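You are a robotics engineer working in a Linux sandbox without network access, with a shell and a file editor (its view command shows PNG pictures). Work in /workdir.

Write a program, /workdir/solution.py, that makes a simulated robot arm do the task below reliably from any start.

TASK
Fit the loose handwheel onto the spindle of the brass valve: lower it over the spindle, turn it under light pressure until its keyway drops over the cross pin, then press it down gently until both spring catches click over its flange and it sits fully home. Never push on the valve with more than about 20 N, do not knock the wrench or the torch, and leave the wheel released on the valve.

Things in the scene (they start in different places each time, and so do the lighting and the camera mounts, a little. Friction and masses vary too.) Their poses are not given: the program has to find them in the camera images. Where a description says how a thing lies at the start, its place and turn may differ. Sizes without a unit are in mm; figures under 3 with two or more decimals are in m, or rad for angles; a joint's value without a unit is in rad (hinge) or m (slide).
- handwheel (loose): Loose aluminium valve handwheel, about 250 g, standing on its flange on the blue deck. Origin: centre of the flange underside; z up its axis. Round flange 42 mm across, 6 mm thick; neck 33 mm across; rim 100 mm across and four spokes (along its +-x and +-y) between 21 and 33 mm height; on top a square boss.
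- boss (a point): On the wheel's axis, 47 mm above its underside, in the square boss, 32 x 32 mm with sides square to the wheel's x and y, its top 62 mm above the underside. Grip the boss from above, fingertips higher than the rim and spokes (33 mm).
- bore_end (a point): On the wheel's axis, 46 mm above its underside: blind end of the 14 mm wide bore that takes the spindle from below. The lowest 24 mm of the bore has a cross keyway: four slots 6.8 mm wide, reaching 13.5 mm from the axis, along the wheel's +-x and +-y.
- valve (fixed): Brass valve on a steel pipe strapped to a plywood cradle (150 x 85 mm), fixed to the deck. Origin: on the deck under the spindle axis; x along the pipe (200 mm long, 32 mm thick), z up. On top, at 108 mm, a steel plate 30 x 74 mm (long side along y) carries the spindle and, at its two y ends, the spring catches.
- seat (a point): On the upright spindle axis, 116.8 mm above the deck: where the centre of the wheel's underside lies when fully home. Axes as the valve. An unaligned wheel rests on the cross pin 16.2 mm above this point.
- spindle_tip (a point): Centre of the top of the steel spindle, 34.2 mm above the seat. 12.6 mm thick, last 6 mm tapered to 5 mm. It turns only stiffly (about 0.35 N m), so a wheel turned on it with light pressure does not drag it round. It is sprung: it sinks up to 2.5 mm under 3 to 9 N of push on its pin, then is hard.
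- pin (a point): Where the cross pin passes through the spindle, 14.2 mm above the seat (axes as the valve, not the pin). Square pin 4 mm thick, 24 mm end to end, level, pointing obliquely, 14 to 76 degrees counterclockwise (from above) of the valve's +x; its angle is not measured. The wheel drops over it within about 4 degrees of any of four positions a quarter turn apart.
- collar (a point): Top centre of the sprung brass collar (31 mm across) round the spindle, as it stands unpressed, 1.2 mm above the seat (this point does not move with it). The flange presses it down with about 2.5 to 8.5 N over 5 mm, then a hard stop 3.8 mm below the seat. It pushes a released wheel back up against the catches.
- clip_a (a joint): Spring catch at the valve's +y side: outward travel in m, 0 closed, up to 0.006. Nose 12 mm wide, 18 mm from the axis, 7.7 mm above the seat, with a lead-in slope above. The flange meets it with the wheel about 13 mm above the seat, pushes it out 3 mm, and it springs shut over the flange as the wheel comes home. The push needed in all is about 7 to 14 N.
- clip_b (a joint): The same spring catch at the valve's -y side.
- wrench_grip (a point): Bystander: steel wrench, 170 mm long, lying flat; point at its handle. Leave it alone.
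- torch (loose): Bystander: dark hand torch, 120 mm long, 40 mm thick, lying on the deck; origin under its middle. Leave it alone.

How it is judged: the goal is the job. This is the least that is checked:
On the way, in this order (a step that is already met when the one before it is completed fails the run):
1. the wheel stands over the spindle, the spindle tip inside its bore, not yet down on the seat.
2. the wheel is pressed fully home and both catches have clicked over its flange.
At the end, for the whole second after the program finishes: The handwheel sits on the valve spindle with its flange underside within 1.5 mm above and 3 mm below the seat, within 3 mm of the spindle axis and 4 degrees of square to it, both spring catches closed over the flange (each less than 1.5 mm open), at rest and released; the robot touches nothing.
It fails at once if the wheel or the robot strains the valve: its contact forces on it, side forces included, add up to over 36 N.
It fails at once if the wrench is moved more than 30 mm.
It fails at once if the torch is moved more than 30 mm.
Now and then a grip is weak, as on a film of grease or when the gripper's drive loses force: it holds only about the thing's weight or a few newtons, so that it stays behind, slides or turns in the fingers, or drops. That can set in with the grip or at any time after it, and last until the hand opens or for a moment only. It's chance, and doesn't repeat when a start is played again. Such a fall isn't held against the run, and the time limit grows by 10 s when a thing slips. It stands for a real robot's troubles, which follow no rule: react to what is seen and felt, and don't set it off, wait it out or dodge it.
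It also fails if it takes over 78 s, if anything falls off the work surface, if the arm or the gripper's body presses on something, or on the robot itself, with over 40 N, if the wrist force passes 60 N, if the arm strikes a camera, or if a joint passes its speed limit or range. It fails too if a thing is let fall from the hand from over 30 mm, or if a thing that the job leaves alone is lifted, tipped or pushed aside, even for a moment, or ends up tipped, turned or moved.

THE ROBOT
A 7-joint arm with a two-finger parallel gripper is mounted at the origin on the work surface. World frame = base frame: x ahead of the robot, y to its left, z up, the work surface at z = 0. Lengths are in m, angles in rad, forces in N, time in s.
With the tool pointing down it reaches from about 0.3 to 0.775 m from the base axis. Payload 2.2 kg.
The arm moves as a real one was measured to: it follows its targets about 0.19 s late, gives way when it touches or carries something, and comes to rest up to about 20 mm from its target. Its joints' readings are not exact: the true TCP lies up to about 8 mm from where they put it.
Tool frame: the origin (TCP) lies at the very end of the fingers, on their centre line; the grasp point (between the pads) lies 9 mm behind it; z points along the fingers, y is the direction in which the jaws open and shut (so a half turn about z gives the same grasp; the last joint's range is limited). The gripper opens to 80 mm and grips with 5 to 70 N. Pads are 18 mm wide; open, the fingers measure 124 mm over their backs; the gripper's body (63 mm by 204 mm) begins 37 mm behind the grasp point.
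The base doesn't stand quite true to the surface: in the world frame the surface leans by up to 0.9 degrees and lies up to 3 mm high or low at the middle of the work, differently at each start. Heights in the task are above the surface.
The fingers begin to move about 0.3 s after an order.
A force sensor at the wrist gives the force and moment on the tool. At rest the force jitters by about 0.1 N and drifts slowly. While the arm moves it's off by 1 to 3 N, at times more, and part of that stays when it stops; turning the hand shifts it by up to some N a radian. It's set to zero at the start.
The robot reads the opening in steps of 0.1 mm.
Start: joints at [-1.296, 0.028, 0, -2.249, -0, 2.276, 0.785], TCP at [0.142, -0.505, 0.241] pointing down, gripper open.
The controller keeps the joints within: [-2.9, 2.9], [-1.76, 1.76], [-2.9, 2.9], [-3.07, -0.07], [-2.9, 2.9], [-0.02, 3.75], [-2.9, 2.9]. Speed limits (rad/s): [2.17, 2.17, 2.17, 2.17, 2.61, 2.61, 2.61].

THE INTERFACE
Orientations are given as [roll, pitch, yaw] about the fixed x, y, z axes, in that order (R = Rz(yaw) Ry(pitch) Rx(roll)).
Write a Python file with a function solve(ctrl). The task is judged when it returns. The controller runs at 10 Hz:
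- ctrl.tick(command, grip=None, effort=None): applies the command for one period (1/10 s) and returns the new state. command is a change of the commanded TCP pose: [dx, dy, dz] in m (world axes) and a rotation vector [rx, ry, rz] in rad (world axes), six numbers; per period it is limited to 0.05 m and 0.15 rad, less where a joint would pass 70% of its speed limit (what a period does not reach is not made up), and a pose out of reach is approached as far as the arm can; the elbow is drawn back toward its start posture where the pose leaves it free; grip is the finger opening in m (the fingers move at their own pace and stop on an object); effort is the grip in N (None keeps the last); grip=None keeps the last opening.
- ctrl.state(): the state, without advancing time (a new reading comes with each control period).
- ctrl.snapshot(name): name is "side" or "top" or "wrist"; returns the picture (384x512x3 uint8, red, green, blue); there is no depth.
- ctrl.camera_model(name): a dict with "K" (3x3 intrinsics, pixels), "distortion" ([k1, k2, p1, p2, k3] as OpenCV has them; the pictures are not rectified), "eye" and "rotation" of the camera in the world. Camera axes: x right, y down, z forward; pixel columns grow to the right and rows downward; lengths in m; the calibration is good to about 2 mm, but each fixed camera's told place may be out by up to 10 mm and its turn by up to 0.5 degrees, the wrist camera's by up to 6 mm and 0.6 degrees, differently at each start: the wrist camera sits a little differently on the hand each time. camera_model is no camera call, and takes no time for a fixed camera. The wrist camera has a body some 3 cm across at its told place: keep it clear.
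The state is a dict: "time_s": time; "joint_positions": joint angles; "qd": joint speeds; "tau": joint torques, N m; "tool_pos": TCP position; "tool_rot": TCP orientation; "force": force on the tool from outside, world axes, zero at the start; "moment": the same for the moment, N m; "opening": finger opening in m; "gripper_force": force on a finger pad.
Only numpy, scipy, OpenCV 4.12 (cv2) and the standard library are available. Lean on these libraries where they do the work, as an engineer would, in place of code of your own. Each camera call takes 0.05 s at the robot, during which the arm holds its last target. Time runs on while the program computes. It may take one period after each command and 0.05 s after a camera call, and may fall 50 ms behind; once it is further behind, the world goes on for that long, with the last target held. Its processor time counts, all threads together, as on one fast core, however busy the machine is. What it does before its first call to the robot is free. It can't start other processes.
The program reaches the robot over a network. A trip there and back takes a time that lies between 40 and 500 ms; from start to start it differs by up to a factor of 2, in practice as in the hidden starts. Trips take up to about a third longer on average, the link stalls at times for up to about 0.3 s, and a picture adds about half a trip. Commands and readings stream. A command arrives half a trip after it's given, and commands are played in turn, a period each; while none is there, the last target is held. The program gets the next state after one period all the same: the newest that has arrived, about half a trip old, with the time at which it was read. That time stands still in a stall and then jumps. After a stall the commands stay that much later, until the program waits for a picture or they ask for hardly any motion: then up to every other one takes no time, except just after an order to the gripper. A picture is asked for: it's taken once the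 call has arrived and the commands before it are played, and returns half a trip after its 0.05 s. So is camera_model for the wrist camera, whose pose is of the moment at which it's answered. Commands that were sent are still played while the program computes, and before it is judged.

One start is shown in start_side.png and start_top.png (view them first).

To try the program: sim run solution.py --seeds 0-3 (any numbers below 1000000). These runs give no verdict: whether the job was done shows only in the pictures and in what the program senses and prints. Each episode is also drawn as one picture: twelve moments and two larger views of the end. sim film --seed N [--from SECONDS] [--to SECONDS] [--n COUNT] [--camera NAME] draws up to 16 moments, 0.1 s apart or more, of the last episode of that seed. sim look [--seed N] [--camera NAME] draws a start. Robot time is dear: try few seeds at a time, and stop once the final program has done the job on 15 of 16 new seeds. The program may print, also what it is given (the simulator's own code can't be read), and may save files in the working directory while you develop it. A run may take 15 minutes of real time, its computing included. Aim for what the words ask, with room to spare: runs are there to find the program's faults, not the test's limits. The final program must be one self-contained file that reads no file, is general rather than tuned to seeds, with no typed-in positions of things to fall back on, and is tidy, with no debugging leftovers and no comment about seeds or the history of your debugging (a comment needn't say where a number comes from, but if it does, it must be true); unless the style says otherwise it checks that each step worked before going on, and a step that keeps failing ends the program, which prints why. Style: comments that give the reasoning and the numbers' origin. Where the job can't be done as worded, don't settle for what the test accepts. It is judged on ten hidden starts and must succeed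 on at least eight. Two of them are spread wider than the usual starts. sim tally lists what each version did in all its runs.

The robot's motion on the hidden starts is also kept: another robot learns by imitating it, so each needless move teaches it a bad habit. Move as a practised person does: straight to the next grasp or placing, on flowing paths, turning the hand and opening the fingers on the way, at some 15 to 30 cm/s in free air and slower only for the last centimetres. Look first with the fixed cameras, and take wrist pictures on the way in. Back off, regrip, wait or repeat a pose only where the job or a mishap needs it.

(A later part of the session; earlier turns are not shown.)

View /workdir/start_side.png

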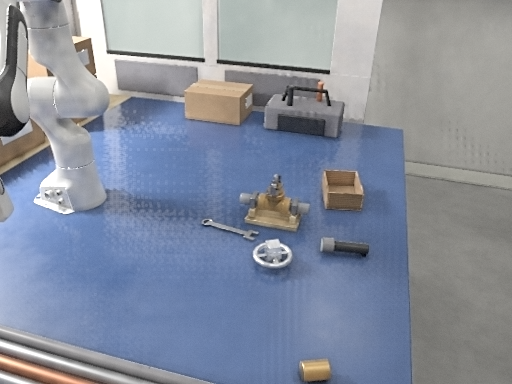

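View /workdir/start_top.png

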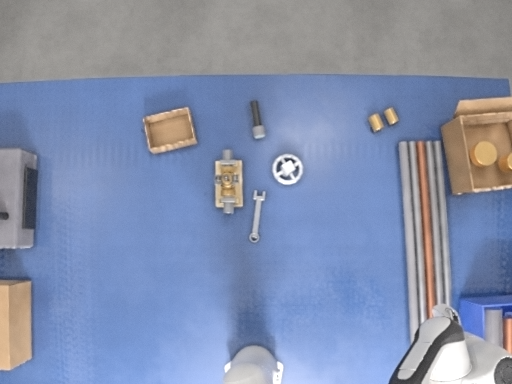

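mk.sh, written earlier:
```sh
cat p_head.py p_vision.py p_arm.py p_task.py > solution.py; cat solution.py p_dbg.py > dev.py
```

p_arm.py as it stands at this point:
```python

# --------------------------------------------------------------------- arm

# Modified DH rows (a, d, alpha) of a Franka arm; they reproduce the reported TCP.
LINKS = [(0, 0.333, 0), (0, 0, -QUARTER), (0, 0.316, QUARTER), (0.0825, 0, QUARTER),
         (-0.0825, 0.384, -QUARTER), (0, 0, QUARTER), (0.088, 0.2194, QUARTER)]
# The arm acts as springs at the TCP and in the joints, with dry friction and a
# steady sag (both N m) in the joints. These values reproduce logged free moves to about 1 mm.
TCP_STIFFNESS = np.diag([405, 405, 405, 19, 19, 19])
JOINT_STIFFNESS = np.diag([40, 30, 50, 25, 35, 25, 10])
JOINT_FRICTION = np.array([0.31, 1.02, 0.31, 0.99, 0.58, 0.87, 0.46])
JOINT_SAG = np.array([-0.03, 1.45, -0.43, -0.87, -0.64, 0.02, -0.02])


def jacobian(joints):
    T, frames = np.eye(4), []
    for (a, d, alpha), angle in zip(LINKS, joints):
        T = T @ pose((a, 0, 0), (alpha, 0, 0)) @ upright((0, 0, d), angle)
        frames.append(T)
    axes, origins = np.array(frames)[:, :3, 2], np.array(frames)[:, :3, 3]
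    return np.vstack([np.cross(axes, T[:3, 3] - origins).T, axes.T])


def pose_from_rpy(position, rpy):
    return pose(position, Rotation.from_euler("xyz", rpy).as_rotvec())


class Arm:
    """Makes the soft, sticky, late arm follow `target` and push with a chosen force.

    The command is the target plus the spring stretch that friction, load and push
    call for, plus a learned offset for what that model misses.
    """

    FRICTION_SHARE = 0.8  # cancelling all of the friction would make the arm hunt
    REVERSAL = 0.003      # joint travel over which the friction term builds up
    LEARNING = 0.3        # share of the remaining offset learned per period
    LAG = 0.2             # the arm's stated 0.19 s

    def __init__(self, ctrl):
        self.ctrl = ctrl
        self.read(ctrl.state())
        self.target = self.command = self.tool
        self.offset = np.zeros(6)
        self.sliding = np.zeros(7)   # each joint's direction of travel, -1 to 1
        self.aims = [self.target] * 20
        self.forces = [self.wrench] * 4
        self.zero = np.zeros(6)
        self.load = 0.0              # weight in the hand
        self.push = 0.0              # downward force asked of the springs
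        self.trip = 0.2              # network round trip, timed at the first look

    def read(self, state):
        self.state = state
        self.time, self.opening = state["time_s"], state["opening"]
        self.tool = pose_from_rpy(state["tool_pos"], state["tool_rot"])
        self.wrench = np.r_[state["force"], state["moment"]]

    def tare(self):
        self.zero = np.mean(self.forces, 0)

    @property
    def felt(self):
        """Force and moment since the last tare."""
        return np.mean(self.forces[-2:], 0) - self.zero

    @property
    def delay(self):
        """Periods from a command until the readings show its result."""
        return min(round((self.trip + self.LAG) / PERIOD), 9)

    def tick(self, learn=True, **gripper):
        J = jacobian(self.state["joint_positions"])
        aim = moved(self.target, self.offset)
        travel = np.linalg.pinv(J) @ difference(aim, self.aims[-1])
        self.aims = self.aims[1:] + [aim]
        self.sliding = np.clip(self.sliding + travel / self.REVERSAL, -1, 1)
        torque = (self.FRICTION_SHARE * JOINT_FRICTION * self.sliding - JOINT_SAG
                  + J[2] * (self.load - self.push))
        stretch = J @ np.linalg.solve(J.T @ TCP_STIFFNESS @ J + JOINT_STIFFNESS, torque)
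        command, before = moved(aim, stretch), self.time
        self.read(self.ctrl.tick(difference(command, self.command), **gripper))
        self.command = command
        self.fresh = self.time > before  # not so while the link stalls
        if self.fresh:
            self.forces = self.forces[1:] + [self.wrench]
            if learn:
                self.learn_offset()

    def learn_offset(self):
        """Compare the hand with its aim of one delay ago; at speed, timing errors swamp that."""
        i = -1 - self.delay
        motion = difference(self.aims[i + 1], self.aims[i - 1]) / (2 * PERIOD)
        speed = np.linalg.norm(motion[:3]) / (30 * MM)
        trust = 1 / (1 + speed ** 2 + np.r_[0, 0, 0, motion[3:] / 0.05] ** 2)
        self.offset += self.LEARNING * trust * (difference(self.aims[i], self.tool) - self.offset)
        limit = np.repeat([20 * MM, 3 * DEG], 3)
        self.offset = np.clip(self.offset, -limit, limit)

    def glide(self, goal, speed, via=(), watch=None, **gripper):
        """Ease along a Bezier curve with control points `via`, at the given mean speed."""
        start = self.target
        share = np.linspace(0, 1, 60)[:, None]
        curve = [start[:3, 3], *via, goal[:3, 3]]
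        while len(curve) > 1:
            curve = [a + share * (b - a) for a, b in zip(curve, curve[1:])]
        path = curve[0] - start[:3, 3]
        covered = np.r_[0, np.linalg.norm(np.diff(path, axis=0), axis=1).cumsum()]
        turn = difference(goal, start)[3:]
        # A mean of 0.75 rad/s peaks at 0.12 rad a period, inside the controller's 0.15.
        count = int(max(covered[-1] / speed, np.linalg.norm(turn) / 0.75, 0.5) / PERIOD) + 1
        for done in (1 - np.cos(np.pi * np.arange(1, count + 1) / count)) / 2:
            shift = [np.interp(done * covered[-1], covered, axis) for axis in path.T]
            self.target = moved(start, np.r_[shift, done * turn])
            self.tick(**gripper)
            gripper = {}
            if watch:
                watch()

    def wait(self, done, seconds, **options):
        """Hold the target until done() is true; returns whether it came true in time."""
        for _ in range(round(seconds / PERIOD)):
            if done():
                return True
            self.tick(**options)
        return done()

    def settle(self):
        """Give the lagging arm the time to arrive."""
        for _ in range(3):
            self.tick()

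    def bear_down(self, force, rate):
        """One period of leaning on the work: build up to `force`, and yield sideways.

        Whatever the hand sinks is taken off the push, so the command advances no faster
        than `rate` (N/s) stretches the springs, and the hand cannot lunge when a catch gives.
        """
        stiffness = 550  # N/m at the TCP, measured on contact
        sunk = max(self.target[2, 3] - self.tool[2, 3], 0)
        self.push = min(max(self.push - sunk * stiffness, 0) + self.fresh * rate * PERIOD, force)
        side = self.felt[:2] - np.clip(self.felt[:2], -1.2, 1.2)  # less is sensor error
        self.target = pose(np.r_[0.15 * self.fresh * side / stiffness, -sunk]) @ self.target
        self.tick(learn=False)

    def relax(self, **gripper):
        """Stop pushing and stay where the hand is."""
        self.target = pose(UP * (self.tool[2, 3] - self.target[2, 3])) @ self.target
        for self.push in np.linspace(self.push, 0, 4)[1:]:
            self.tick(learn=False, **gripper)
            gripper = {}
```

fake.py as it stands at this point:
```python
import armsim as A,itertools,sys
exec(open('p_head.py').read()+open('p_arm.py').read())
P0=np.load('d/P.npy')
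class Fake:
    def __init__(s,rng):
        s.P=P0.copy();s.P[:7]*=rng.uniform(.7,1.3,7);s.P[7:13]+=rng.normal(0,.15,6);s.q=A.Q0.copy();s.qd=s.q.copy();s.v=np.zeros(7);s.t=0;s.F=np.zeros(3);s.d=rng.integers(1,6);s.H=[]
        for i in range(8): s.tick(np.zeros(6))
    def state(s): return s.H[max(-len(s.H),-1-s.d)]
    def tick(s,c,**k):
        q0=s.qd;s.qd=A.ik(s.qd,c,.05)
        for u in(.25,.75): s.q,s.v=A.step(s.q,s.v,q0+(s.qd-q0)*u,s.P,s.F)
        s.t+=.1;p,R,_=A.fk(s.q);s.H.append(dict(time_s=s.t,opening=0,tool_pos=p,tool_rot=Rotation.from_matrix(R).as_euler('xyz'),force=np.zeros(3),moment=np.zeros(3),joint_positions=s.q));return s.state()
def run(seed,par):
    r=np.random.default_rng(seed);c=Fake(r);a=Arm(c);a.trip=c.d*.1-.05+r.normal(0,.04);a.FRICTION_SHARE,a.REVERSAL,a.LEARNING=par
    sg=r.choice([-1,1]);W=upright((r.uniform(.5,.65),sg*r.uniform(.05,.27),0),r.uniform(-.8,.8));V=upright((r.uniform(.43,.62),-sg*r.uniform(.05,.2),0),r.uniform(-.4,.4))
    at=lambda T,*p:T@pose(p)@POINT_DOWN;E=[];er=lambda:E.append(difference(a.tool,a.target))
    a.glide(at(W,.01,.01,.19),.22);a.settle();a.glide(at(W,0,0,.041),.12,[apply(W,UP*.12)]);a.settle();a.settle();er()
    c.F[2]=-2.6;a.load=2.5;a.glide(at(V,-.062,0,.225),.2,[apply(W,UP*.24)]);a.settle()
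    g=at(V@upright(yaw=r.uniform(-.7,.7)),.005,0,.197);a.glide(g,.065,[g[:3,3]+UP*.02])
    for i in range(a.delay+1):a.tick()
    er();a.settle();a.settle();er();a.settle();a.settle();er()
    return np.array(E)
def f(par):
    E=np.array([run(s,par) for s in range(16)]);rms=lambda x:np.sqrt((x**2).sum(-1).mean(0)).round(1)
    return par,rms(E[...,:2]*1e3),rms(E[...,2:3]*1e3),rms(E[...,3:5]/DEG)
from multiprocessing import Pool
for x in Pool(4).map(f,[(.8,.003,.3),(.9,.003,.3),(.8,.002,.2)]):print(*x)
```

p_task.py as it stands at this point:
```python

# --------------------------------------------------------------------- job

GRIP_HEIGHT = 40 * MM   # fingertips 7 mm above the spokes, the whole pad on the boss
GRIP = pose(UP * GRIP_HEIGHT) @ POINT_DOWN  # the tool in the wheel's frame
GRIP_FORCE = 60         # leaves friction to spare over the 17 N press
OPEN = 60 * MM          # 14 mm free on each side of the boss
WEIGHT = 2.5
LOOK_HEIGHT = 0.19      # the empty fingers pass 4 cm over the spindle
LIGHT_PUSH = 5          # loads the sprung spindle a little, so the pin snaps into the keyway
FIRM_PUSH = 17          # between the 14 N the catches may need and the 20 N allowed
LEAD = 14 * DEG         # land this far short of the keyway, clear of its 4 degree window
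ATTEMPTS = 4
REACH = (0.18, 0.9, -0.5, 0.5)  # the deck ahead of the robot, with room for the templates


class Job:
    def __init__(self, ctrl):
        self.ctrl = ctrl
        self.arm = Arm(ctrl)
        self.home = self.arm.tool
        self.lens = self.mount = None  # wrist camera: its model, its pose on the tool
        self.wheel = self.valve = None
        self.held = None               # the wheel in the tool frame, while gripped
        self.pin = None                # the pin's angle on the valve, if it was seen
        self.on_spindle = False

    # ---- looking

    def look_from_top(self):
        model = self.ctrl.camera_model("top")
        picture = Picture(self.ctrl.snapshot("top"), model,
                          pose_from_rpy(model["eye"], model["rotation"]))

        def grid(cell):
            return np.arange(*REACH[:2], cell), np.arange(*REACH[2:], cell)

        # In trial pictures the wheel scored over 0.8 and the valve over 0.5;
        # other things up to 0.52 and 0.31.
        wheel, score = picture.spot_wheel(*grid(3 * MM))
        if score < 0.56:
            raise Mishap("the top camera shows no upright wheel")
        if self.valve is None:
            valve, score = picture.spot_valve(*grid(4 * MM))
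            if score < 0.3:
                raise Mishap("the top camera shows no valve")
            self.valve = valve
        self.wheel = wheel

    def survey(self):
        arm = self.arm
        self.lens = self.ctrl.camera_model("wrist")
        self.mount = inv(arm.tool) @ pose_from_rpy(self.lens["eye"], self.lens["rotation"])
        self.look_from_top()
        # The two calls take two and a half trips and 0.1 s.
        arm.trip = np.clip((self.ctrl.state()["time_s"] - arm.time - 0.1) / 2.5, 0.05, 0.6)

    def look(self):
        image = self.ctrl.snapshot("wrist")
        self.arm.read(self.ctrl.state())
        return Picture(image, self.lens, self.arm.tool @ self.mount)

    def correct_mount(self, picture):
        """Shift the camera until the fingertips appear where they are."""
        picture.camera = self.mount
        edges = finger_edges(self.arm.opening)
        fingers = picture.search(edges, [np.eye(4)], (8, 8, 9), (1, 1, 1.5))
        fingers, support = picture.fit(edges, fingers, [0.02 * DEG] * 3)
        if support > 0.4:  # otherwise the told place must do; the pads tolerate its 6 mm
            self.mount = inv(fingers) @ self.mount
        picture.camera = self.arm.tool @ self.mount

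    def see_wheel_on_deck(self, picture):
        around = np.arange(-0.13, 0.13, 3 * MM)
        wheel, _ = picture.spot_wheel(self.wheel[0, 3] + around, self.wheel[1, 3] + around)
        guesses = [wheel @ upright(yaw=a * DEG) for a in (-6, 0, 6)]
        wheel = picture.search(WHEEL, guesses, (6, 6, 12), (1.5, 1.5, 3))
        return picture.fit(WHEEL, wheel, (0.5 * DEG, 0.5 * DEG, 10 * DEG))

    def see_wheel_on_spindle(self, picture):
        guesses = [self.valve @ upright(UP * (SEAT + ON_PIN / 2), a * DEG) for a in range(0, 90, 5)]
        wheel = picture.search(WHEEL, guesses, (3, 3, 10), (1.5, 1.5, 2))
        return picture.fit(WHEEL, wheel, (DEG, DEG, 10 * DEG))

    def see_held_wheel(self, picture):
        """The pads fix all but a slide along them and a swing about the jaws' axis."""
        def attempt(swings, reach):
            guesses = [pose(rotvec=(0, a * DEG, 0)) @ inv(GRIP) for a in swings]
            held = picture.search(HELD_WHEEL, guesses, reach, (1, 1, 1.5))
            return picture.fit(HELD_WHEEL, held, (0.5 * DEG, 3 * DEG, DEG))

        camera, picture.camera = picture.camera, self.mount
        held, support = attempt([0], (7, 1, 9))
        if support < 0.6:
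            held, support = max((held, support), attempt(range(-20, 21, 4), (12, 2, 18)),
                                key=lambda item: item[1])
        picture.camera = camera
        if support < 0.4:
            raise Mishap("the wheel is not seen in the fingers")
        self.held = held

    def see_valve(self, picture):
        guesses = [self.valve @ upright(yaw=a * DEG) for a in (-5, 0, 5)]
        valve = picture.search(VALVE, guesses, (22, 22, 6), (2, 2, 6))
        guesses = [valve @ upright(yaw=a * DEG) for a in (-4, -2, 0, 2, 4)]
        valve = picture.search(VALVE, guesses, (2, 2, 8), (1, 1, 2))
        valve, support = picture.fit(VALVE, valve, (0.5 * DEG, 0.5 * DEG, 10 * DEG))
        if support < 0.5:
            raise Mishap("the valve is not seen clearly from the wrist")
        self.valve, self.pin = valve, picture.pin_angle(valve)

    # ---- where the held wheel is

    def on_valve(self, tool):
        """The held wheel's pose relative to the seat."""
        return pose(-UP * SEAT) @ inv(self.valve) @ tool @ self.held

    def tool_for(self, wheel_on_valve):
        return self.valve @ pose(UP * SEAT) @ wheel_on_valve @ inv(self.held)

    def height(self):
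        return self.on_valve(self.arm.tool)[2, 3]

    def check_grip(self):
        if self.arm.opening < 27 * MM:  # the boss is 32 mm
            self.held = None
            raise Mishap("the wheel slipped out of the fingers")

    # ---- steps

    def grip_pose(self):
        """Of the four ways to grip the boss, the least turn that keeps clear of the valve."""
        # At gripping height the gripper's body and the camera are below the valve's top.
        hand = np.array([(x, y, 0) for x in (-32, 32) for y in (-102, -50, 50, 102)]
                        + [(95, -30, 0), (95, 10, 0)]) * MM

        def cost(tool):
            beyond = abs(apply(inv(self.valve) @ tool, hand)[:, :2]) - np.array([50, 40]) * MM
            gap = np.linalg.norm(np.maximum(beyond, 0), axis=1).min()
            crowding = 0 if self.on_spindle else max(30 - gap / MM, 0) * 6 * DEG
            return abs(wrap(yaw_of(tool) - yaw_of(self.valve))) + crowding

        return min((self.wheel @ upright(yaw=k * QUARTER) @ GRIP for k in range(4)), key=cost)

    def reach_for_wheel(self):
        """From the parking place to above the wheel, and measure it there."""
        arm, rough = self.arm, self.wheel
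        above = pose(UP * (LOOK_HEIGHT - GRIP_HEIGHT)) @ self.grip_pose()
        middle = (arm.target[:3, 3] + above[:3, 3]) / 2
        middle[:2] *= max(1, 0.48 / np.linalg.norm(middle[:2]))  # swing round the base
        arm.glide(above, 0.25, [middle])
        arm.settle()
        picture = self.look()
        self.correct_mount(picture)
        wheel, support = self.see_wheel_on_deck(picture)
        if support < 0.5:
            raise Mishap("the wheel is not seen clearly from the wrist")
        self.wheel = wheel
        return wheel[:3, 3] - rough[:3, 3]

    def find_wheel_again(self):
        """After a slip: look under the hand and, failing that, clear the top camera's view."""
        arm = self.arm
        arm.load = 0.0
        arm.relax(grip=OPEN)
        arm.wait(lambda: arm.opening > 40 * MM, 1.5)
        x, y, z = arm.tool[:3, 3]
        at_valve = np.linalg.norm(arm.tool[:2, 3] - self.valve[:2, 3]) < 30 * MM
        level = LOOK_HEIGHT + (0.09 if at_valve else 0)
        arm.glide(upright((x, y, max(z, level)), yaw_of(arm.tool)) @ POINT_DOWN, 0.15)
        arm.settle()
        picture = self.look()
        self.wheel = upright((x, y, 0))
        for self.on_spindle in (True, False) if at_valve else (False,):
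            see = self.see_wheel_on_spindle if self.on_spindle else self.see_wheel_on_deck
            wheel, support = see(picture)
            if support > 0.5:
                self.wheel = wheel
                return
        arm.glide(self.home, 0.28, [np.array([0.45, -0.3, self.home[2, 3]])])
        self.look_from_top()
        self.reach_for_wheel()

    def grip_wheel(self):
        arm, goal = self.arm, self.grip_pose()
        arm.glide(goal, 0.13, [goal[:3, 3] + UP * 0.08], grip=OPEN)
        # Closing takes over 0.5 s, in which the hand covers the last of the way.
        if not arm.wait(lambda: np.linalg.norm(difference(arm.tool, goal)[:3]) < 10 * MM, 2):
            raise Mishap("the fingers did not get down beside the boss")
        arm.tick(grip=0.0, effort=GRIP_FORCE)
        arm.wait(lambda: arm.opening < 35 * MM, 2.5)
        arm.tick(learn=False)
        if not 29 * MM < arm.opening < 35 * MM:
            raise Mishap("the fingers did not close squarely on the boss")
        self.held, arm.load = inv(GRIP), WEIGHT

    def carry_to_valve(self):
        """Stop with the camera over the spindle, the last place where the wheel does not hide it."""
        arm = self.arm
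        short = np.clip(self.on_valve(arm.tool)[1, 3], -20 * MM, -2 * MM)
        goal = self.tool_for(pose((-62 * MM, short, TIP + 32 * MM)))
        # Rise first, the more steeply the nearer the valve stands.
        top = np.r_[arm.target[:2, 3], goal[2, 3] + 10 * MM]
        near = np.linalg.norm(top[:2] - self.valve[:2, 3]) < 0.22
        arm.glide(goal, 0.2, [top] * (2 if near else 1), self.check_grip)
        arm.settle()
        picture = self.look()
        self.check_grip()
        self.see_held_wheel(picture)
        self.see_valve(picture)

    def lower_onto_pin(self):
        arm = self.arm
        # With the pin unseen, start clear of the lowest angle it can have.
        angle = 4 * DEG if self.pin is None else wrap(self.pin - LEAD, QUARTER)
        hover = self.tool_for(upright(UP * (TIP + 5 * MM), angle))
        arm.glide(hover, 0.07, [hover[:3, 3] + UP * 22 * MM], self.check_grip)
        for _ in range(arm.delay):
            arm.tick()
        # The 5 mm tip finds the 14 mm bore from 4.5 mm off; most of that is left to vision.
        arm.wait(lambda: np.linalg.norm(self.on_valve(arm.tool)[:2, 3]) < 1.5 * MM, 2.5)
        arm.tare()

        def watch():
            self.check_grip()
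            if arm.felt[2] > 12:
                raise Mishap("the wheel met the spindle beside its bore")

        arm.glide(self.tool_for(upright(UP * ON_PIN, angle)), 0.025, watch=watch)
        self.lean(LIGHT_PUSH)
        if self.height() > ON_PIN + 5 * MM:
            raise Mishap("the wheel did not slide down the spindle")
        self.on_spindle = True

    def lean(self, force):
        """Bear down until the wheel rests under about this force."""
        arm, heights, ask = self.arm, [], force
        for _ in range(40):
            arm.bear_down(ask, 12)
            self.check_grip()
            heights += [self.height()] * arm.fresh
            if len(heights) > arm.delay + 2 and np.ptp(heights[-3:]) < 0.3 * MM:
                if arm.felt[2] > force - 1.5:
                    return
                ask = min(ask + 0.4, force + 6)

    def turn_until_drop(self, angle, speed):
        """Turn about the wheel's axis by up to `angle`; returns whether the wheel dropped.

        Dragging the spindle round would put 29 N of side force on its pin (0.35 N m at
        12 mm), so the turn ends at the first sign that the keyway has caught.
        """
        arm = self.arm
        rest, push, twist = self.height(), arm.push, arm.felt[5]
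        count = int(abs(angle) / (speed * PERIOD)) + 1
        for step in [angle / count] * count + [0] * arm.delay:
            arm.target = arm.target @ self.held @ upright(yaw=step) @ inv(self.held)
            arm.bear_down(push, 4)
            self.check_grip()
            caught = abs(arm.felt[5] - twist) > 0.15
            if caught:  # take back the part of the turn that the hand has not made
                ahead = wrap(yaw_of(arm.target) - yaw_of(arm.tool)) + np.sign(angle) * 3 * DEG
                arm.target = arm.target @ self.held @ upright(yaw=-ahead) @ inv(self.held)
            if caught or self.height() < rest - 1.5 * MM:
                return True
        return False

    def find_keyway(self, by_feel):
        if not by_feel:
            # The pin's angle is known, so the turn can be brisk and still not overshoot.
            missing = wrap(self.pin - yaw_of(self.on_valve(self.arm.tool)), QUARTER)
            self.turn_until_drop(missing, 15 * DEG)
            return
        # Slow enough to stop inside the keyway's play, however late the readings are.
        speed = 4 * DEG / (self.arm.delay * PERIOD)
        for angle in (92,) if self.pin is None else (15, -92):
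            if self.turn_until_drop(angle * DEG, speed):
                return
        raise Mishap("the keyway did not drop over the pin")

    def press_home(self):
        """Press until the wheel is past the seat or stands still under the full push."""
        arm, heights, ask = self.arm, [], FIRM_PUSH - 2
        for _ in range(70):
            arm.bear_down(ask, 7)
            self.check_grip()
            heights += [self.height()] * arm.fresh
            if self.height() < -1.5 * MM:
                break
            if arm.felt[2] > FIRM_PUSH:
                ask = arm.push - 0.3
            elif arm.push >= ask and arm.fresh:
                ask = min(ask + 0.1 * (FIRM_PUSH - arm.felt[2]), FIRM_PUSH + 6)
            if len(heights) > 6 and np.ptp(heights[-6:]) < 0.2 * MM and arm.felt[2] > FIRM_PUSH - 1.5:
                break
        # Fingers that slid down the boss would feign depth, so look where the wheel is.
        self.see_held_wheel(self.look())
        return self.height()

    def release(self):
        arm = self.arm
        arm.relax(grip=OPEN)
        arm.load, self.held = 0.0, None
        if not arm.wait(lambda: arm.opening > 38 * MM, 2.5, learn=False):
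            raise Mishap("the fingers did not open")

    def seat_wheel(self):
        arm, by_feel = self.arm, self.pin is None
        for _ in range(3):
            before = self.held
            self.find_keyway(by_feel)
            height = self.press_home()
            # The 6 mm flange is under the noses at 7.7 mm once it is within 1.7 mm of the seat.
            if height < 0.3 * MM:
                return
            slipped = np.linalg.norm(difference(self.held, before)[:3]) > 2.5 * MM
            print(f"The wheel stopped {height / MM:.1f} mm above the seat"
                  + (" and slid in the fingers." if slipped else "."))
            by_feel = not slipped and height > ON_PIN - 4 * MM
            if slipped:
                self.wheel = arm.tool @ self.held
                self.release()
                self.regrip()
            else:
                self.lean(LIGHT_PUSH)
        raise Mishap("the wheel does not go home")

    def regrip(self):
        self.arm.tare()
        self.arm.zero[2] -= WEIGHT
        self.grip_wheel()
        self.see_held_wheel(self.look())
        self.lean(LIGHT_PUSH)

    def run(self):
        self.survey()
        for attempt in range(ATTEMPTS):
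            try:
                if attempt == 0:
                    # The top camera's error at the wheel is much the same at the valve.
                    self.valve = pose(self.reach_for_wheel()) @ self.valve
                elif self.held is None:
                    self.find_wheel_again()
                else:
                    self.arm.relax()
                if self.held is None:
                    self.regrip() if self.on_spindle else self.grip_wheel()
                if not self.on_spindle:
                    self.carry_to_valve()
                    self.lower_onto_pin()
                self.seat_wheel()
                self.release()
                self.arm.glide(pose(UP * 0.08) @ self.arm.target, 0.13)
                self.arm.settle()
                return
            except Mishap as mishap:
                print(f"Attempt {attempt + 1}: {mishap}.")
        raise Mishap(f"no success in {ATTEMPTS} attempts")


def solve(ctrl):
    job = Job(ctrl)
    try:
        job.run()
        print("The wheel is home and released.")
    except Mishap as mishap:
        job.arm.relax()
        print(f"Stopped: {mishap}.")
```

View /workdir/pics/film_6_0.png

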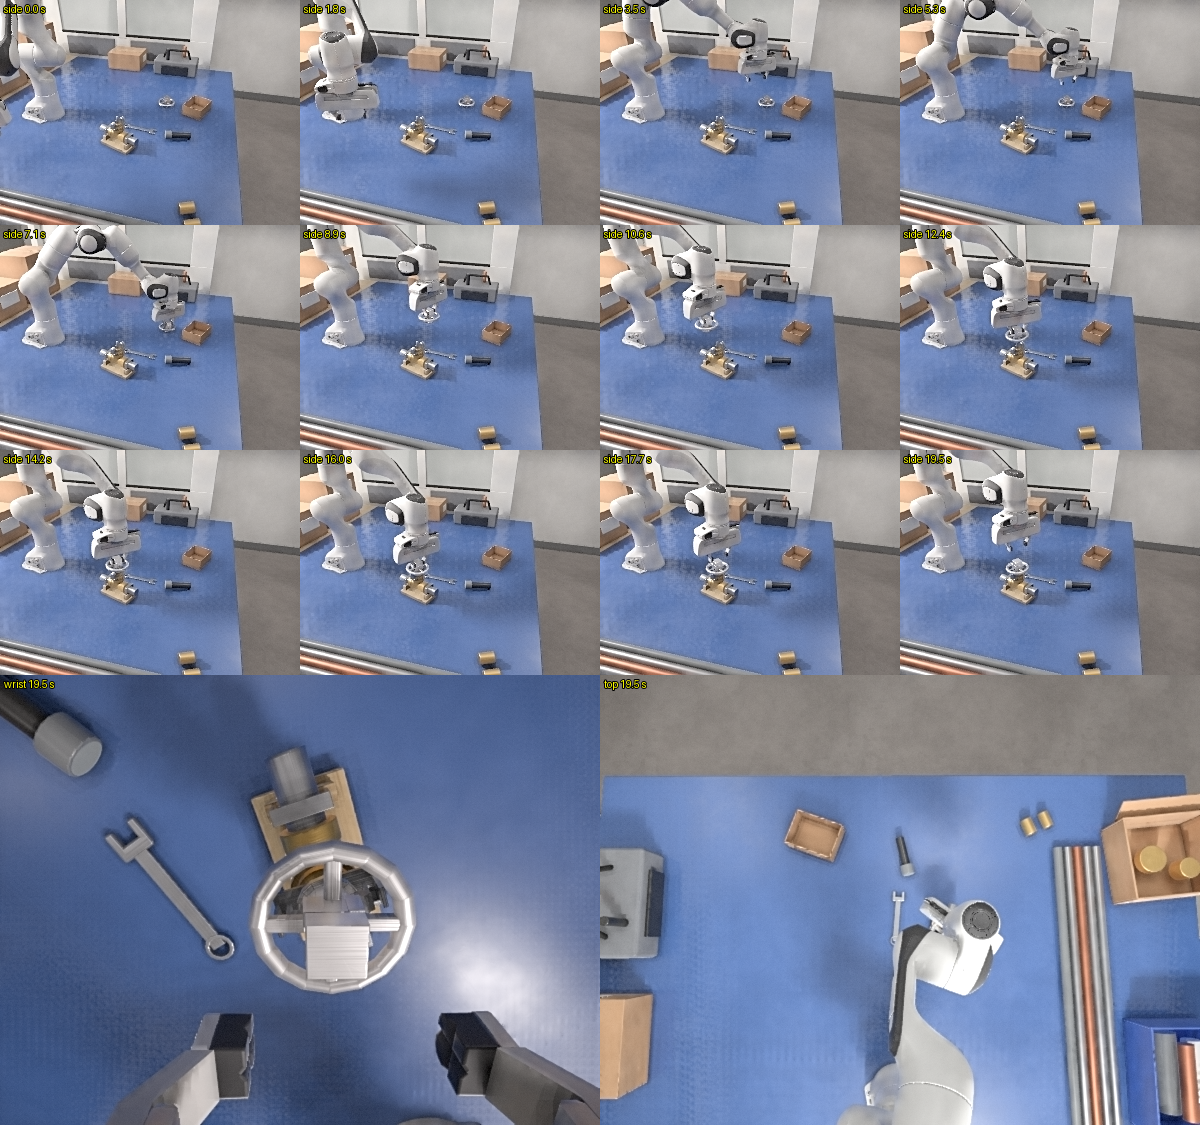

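```bash
cd /workdir; sed '/^from multiprocessing/,$d' fake.py > f2.py; cat >> f2.py <<'E'
np.set_printoptions(precision=1,suppress=True,linewidth=170,floatmode='fixed')
r=np.random.default_rng(0);c=Fake(r);c.P=P0;c.d=1;a=Arm(c);a.trip=.1
W=upright((.597,.262,0),.7);at=lambda T,*p:T@pose(p)@POINT_DOWN
a.glide(at(W,0,0,.19),.25);a.settle()
w=lambda:print(difference(a.tool,a.target)*1e3,a.offset[:3]*1e3,a.sliding,c.v*10,(A.fk(c.qd)[0]-a.command[:3,3])*1e3,difference(a.command,a.target)[:3]*1e3)
a.glide(at(W,0,0,.041),.12,watch=w)
for i in range(12):a.tick();w()
E
python3 f2.py
```

```text
[-1.3 -3.6  2.2  1.2 -3.9 -6.0] [-2.3 -1.8 -0.7] [ 1.0  1.0 -1.0  1.0 -1.0 -0.7 -0.4] [ 0.5  0.0 -0.5  0.0  0.0  0.0  0.0] [ 1.1 -0.1  1.6] [ 0.5 -1.6  3.3]
[-1.5 -3.5  7.8 -1.0 -3.6 -5.3] [-2.1 -1.3 -0.4] [ 1.0  1.0 -1.0  0.8 -1.0  1.0  0.9] [ 0.8  0.3 -0.8  0.0  0.0  0.0  0.0] [ 1.1 -0.1  1.6] [1.3 0.8 1.6]
[-2.0 -3.5 15.6 -4.4 -1.0 -4.5] [-1.8 -1.0  0.3] [ 1.0  1.0 -1.0 -0.3 -1.0  1.0  1.0] [ 1.0  0.9 -1.2  0.0  0.0  0.9  0.0] [ 1.1 -0.1  1.6] [-1.1  0.6  1.1]
[-2.4 -3.2 23.4 -5.2  2.9 -4.1] [-1.6 -0.8  0.8] [ 1.0  1.0 -1.0 -1.0 -1.0  1.0  1.0] [ 1.1  1.6 -1.5 -0.3 -0.6  1.9  0.0] [ 1.1 -0.1  1.6] [-2.4  0.5  1.3]
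[-2.2 -2.7 29.5 -3.5  4.7 -1.7] [-1.6 -0.8  1.1] [ 1.0  1.0 -1.0 -1.0 -1.0  1.0  1.0] [ 1.2  2.0 -1.6 -0.6 -1.2  2.6  0.4] [ 1.1 -0.1  1.6] [-2.3  0.6  1.9]
[-2.4 -2.7 33.4 -2.5  5.0  1.8] [-1.5 -0.7  1.4] [ 1.0  1.0 -1.0 -1.0 -1.0  1.0  1.0] [ 1.3  2.4 -1.8 -0.5 -1.5  2.9  0.8] [ 1.1 -0.1  1.6] [-2.2  0.7  2.2]
[-2.7 -2.9 35.6 -2.3  4.8  3.1] [-1.5 -0.7  1.6] [ 1.0  1.0 -1.0 -1.0 -1.0  1.0  1.0] [ 1.4  2.7 -1.9 -0.3 -1.6  2.9  1.0] [ 1.1 -0.1  1.6] [-2.2  0.7  2.4]
[-3.1 -3.1 36.1 -2.4  4.6  3.5] [-1.5 -0.7  1.7] [ 1.0  1.0 -1.0 -1.0 -1.0  1.0  1.0] [ 1.5  2.8 -2.0  0.0 -1.6  2.9  1.0] [ 1.1 -0.1  1.6] [-2.1  0.7  2.7]
[-3.4 -3.2 34.5 -2.5  4.5  3.6] [-1.4 -0.6  1.9] [ 1.0  1.0 -1.0 -1.0 -1.0  1.0  1.0] [ 1.4  2.7 -2.0  0.0 -1.5  2.8  0.9] [ 1.1 -0.1  1.6] [-2.1  0.7  2.9]
[-4.2 -3.2 30.8 -2.4  4.8  3.8] [-1.4 -0.6  2.0] [ 1.0  1.0 -1.0 -0.4 -1.0  1.0  1.0] [ 1.3  2.4 -1.8  0.0 -1.1  2.5  0.7] [ 1.1 -0.1  1.6] [-0.6  1.2  3.1]
[-5.4 -3.4 25.4 -2.1  5.4  3.9] [-1.4 -0.6  2.1] [ 1.0  1.0 -1.0  0.5 -1.0  1.0  1.0] [ 1.1  2.0 -1.5  0.3 -0.7  1.8  0.4] [ 1.1 -0.1  1.6] [1.8 2.0 3.3]
[-6.3 -3.7 19.2 -1.8  6.3  3.9] [-1.3 -0.5  2.3] [ 1.0  1.0 -1.0  1.0 -1.0  1.0  1.0] [ 1.0  1.7 -1.2  0.9 -0.3  1.0  0.1] [ 1.1 -0.1  1.6] [3.0 2.4 3.3]
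[-5.6 -3.5 12.6 -1.8  6.8  3.6] [-1.2 -0.5  2.4] [ 1.0  1.0 -1.0  1.0 -1.0  1.0  1.0] [ 0.8  1.2 -0.8  0.9 -0.1  0.4  0.0] [ 1.1 -0.1  1.6] [3.1 2.4 3.3]
[-4.2 -2.8  7.1 -1.5  7.0  3.2] [-1.0 -0.4  2.4] [ 1.0  1.0 -1.0  1.0 -1.0  0.9  1.0] [ 0.5  0.6 -0.4  0.7  0.0  0.0  0.0] [ 1.1 -0.1  1.6] [3.2 2.5 3.4]
[-3.0 -2.1  4.5 -1.8  6.8  2.7] [-0.8 -0.2  2.1] [ 1.0  1.0 -1.0  1.0 -1.0  0.9  1.0] [ 0.3  0.2 -0.2  0.3  0.0  0.0  0.0] [ 1.1 -0.1  1.6] [3.4 2.5 3.4]
[-2.1 -1.8  3.9 -2.5  5.8  2.7] [-0.3  0.2  1.1] [ 1.0  1.0 -1.0  1.0 -1.0  1.0  1.0] [ 0.2  0.0 -0.2  0.1  0.0  0.1  0.0] [ 1.1 -0.1  1.6] [3.7 2.8 3.0]
[-1.7 -1.8  3.9 -3.2  4.7  2.9] [-0.1  0.5  0.3] [ 1.0  1.0 -1.0  1.0 -1.0  1.0  1.0] [ 0.2  0.0 -0.3  0.0  0.0  0.3  0.0] [ 1.1 -0.1  1.6] [4.1 3.2 1.9]
[-1.5 -1.7  3.5 -3.4  3.2  3.2] [ 0.1  0.8 -0.1] [ 1.0  1.0 -1.0  1.0 -1.0  1.0  1.0] [ 0.3  0.1 -0.3  0.0  0.0  0.3  0.0] [ 1.1 -0.1  1.6] [4.4 3.5 1.2]
[-1.3 -1.6  2.8 -3.5  1.5  3.6] [ 0.2  1.0 -0.3] [ 1.0  1.0 -1.0  1.0 -1.0  1.0  1.0] [ 0.3  0.1 -0.3  0.1  0.0  0.2  0.0] [ 1.1 -0.1  1.6] [4.5 3.7 0.7]
[-1.0 -1.5  2.1 -3.8  0.0  4.1] [ 0.3  1.2 -0.5] [ 1.0  1.0 -1.0  1.0 -0.9  1.0  1.0] [ 0.2  0.1 -0.2  0.1  0.0  0.1  0.0] [ 1.1 -0.1  1.6] [4.6 3.9 0.6]
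[-0.7 -1.4  1.6 -4.3 -1.1  4.3] [ 0.4  1.4 -0.7] [ 1.0  1.0 -1.0  1.0 -0.8  1.0  1.0] [ 0.2  0.1 -0.2  0.1  0.0  0.1  0.0] [ 1.1 -0.1  1.6] [4.7 4.2 0.4]
[-0.5 -1.3  1.4 -4.8 -1.9  4.3] [ 0.5  1.6 -0.9] [ 1.0  1.0 -0.9  1.0 -0.6  1.0  1.0] [ 0.1  0.1 -0.1  0.1  0.0  0.1  0.0] [ 1.1 -0.1  1.6] [4.8 4.4 0.2]
[-0.2 -1.2  1.1 -5.0 -2.5  4.1] [ 0.5  1.8 -1.1] [ 1.0  1.0 -0.9  1.0 -0.4  1.0  1.0] [ 0.1  0.1 -0.1  0.1  0.1  0.1  0.0] [ 1.1 -0.1  1.6] [4.8 4.6 0.1]
[-0.0 -1.1  0.9 -4.7 -2.7  3.6] [ 0.4  1.9 -1.2] [ 0.9  1.0 -0.7  1.0 -0.2  1.0  1.0] [ 0.0  0.1 -0.0  0.1  0.3  0.0  0.0] [ 1.1 -0.1  1.6] [ 4.8  4.8 -0.0]
[-0.0 -0.9  0.7 -3.4 -2.0  1.8] [ 0.4  2.0 -1.2] [ 0.8  1.0 -0.6  1.0  0.1  1.0  1.0] [ 0.0  0.0 -0.0  0.0  0.3  0.0  0.0] [ 1.1 -0.1  1.6] [4.7 5.0 0.0]
```

```bash
cd /workdir; python3 - <<'E'
s=open('p_arm.py').read()
s=s.replace('''        J = jacobian(self.state["joint_positions"])
''','''        joints = self.state["joint_positions"]
        behind = np.linalg.pinv(jacobian(joints)) @ difference(self.target, self.tool)
        J = jacobian(joints + behind)  # the posture in which this command will act
''')
open('p_arm.py','w').write(s)
E
sed -i 's/a.settle();a.settle();er()\n    c.F/X/; s/\[apply(W,UP\*.12)\]);a.settle();a.settle();er()/[apply(W,UP*.12)]);[a.tick() for i in range(a.delay)];er();a.settle();er();a.settle();er()/' fake.py; OMP_NUM_THREADS=1 python3 fake.py
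```

```text
(0.8, 0.003, 0.3) [2.6 1.9 1.2 2.1 1.4 0.9] [2.3 1.8 1.2 1.3 0.9 0.6] [0.6 0.5 0.4 0.5 0.3 0.2]
(0.9, 0.003, 0.3) [2.3 1.7 1.1 1.9 1.5 1.1] [2.1 1.7 1.2 1.5 1.  0.8] [0.5 0.4 0.4 0.5 0.2 0.3]
(0.8, 0.002, 0.2) [2.7 2.1 1.5 2.1 1.4 0.9] [1.9 1.5 1.1 1.2 0.7 0.6] [0.6 0.5 0.5 0.4 0.3 0.2]
```

```bash
cd /workdir; python3 - <<'E'
s=open('p_arm.py').read()
assert 'behind' in s
s=s.replace('''        """Give the lagging arm the time to arrive."""
        for _ in range(3):
            self.tick()''','''        """Give the lagging arm the time to come to rest, so that picture and reading agree."""
        for _ in range(3):
            self.tick(learn=False)''').replace("LEARNING = 0.3  ","LEARNING = 0.25 ")
open('p_arm.py','w').write(s)
s=open('p_task.py').read()
s=s.replace("if self.height() < -1.5 * MM:\n","if self.height() < -1.5 * MM and arm.felt[2] > 4:  # well into the sprung collar\n")
open('p_task.py','w').write(s)
E
sh mk.sh; sim run dev.py --seeds 2-7
```

```text
seed 2: ran (20.97 s, 0.12 s of it while the program computed)
  peaks (forces smoothed over 0.04 s; joint_speed as a share of its limit): {'wrist_N': 4.1, 'joint_speed': 0.34}
  printed:
    4.5 fing [-3.9  0.7 -0.1 -0.0 -0.0  0.0] 0.80
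    4.5 wheel [529.0 242.0   2.9  -1.1  -0.5  64.4] 0.89
    10.6 held [  -6.3    0.7   38.4 -179.9    0.9   -0.9] 0.61
    10.6 valve [ 410.1 -275.1   -1.7   -0.6   -0.1  -16.7] 0.80
    17.9 held [  -6.2    0.2   36.4 -179.9    0.3   -0.3] 0.81
    The wheel is home and released.
    tag 410_-275 pin 54.8 trip 0.13 maxFz 6.2 min h -2.5
seed 3: ran (17.62 s, 0.17 s of it while the program computed)
  peaks (forces smoothed over 0.04 s; joint_speed as a share of its limit): {'wrist_N': 5.13, 'joint_speed': 0.32}
  printed:
    3.1 fing [ 1.2  0.4 -3.1 -0.0 -0.0  0.0] 0.93
    3.1 wheel [ 485.4 -140.8   -2.1   -1.5   -0.2   75.8] 0.92
    7.8 held [ -3.4   0.7  38.7 179.1   1.5   0.8] 0.72
    7.8 valve [526.1 133.4  -0.7   0.2  -0.7   3.1] 0.80
    14.6 held [ -1.8   0.6  39.6 179.6   3.9   0.6] 0.75
    The wheel is home and released.
    tag 526_133 pin 21.0 trip 0.12 maxFz 7.1 min h -3.2
seed 4: ran (19.47 s, 0.19 s of it while the program computed)
  peaks (forces smoothed over 0.04 s; joint_speed as a share of its limit): {'wrist_N': 3.7, 'joint_speed': 0.31}
  printed:
    4.6 fing [ 1.5  0.3  4.3  0.0 -0.0 -0.0] 0.74
    4.6 wheel [536.8 268.2   4.2  -0.4  -0.5  20.5] 0.88
    10.2 held [ -3.6  -0.1  39.3 179.9   2.2   2.3] 0.66
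    10.2 valve [ 502.4 -174.8    5.8   -0.6    0.2  -16.6] 0.77
    16.4 held [  -4.4   -0.3   38.2 -180.0    0.7    1.9] 0.73
    The wheel is home and released.
    tag 502_-174 pin 47.8 trip 0.12 maxFz 6.9 min h -1.8
seed 5: ran (17.91 s, 0.16 s of it while the program computed)
  peaks (forces smoothed over 0.04 s; joint_speed as a share of its limit): {'wrist_N': 4.06, 'joint_speed': 0.46}
  printed:
    3.8 fing [ 4.5  1.4  2.6  0.0 -0.0 -0.0] 0.91
    3.8 wheel [654.4 -68.4   1.2  -0.7  -0.5  33.5] 0.87
    8.7 held [  -5.5    0.5   40.9 -179.8    0.9   -0.5] 0.71
    8.7 valve [522.1  35.6   1.6   0.3  -0.2  -8.8] 0.72
    14.8 held [ -4.3   1.2  42.0 179.5   3.4  -0.6] 0.66
    The wheel is home and released.
    tag 522_35 pin 76.0 trip 0.15 maxFz 6.8 min h -3.6
seed 6: ran (19.0 s, 0.16 s of it while the program computed)
  peaks (forces smoothed over 0.04 s; joint_speed as a share of its limit): {'wrist_N': 5.59, 'joint_speed': 0.37}
  printed:
    4.5 fing [ 0.7  1.9 -4.7  0.0  0.0 -0.0] 0.80
    4.5 wheel [564.2 206.5   5.0  -0.4  -0.1  56.2] 0.93
    9.6 held [ -5.1   0.4  37.7 179.9   1.0   0.0] 0.76
    9.6 valve [ 513.3 -102.8    4.5   -0.3    0.4   -4.7] 0.75
    15.9 held [ -5.1   0.5  37.9 179.8   1.2  -0.1] 0.78
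    The wheel is home and released.
    tag 513_-102 pin 22.0 trip 0.14 maxFz 7.5 min h -3.4
seed 7: ran (18.27 s, 0.11 s of it while the program computed)
  peaks (forces smoothed over 0.04 s; joint_speed as a share of its limit): {'wrist_N': 4.24, 'joint_speed': 0.3}
  printed:
    3.4 fing [ 0.9 -1.7 -2.2  0.0 -0.0 -0.0] 0.92
    3.4 wheel [533.3 -46.7   1.9  -1.0  -0.2  81.1] 0.91
    8.2 held [ -2.4   0.0  38.5 180.0   1.7   1.7] 0.69
    8.2 valve [503.0 212.4   5.5   0.5  -0.3 -11.0] 0.74
    15.2 held [  -2.5   -0.2   38.6 -179.6    1.6    0.9] 0.75
    The wheel is home and released.
    tag 502_212 pin 43.2 trip 0.08 maxFz 6.7 min h -2.8
seed 2 drawn, picture: /workdir/pics/film_12_2.png
seed 3 drawn, picture: /workdir/pics/film_12_3.png
seed 4 drawn, picture: /workdir/pics/film_12_4.png
seed 5 drawn, picture: /workdir/pics/film_12_5.png
seed 6 drawn, picture: /workdir/pics/film_12_6.png
seed 7 drawn, picture: /workdir/pics/film_12_7.png
6 run
```

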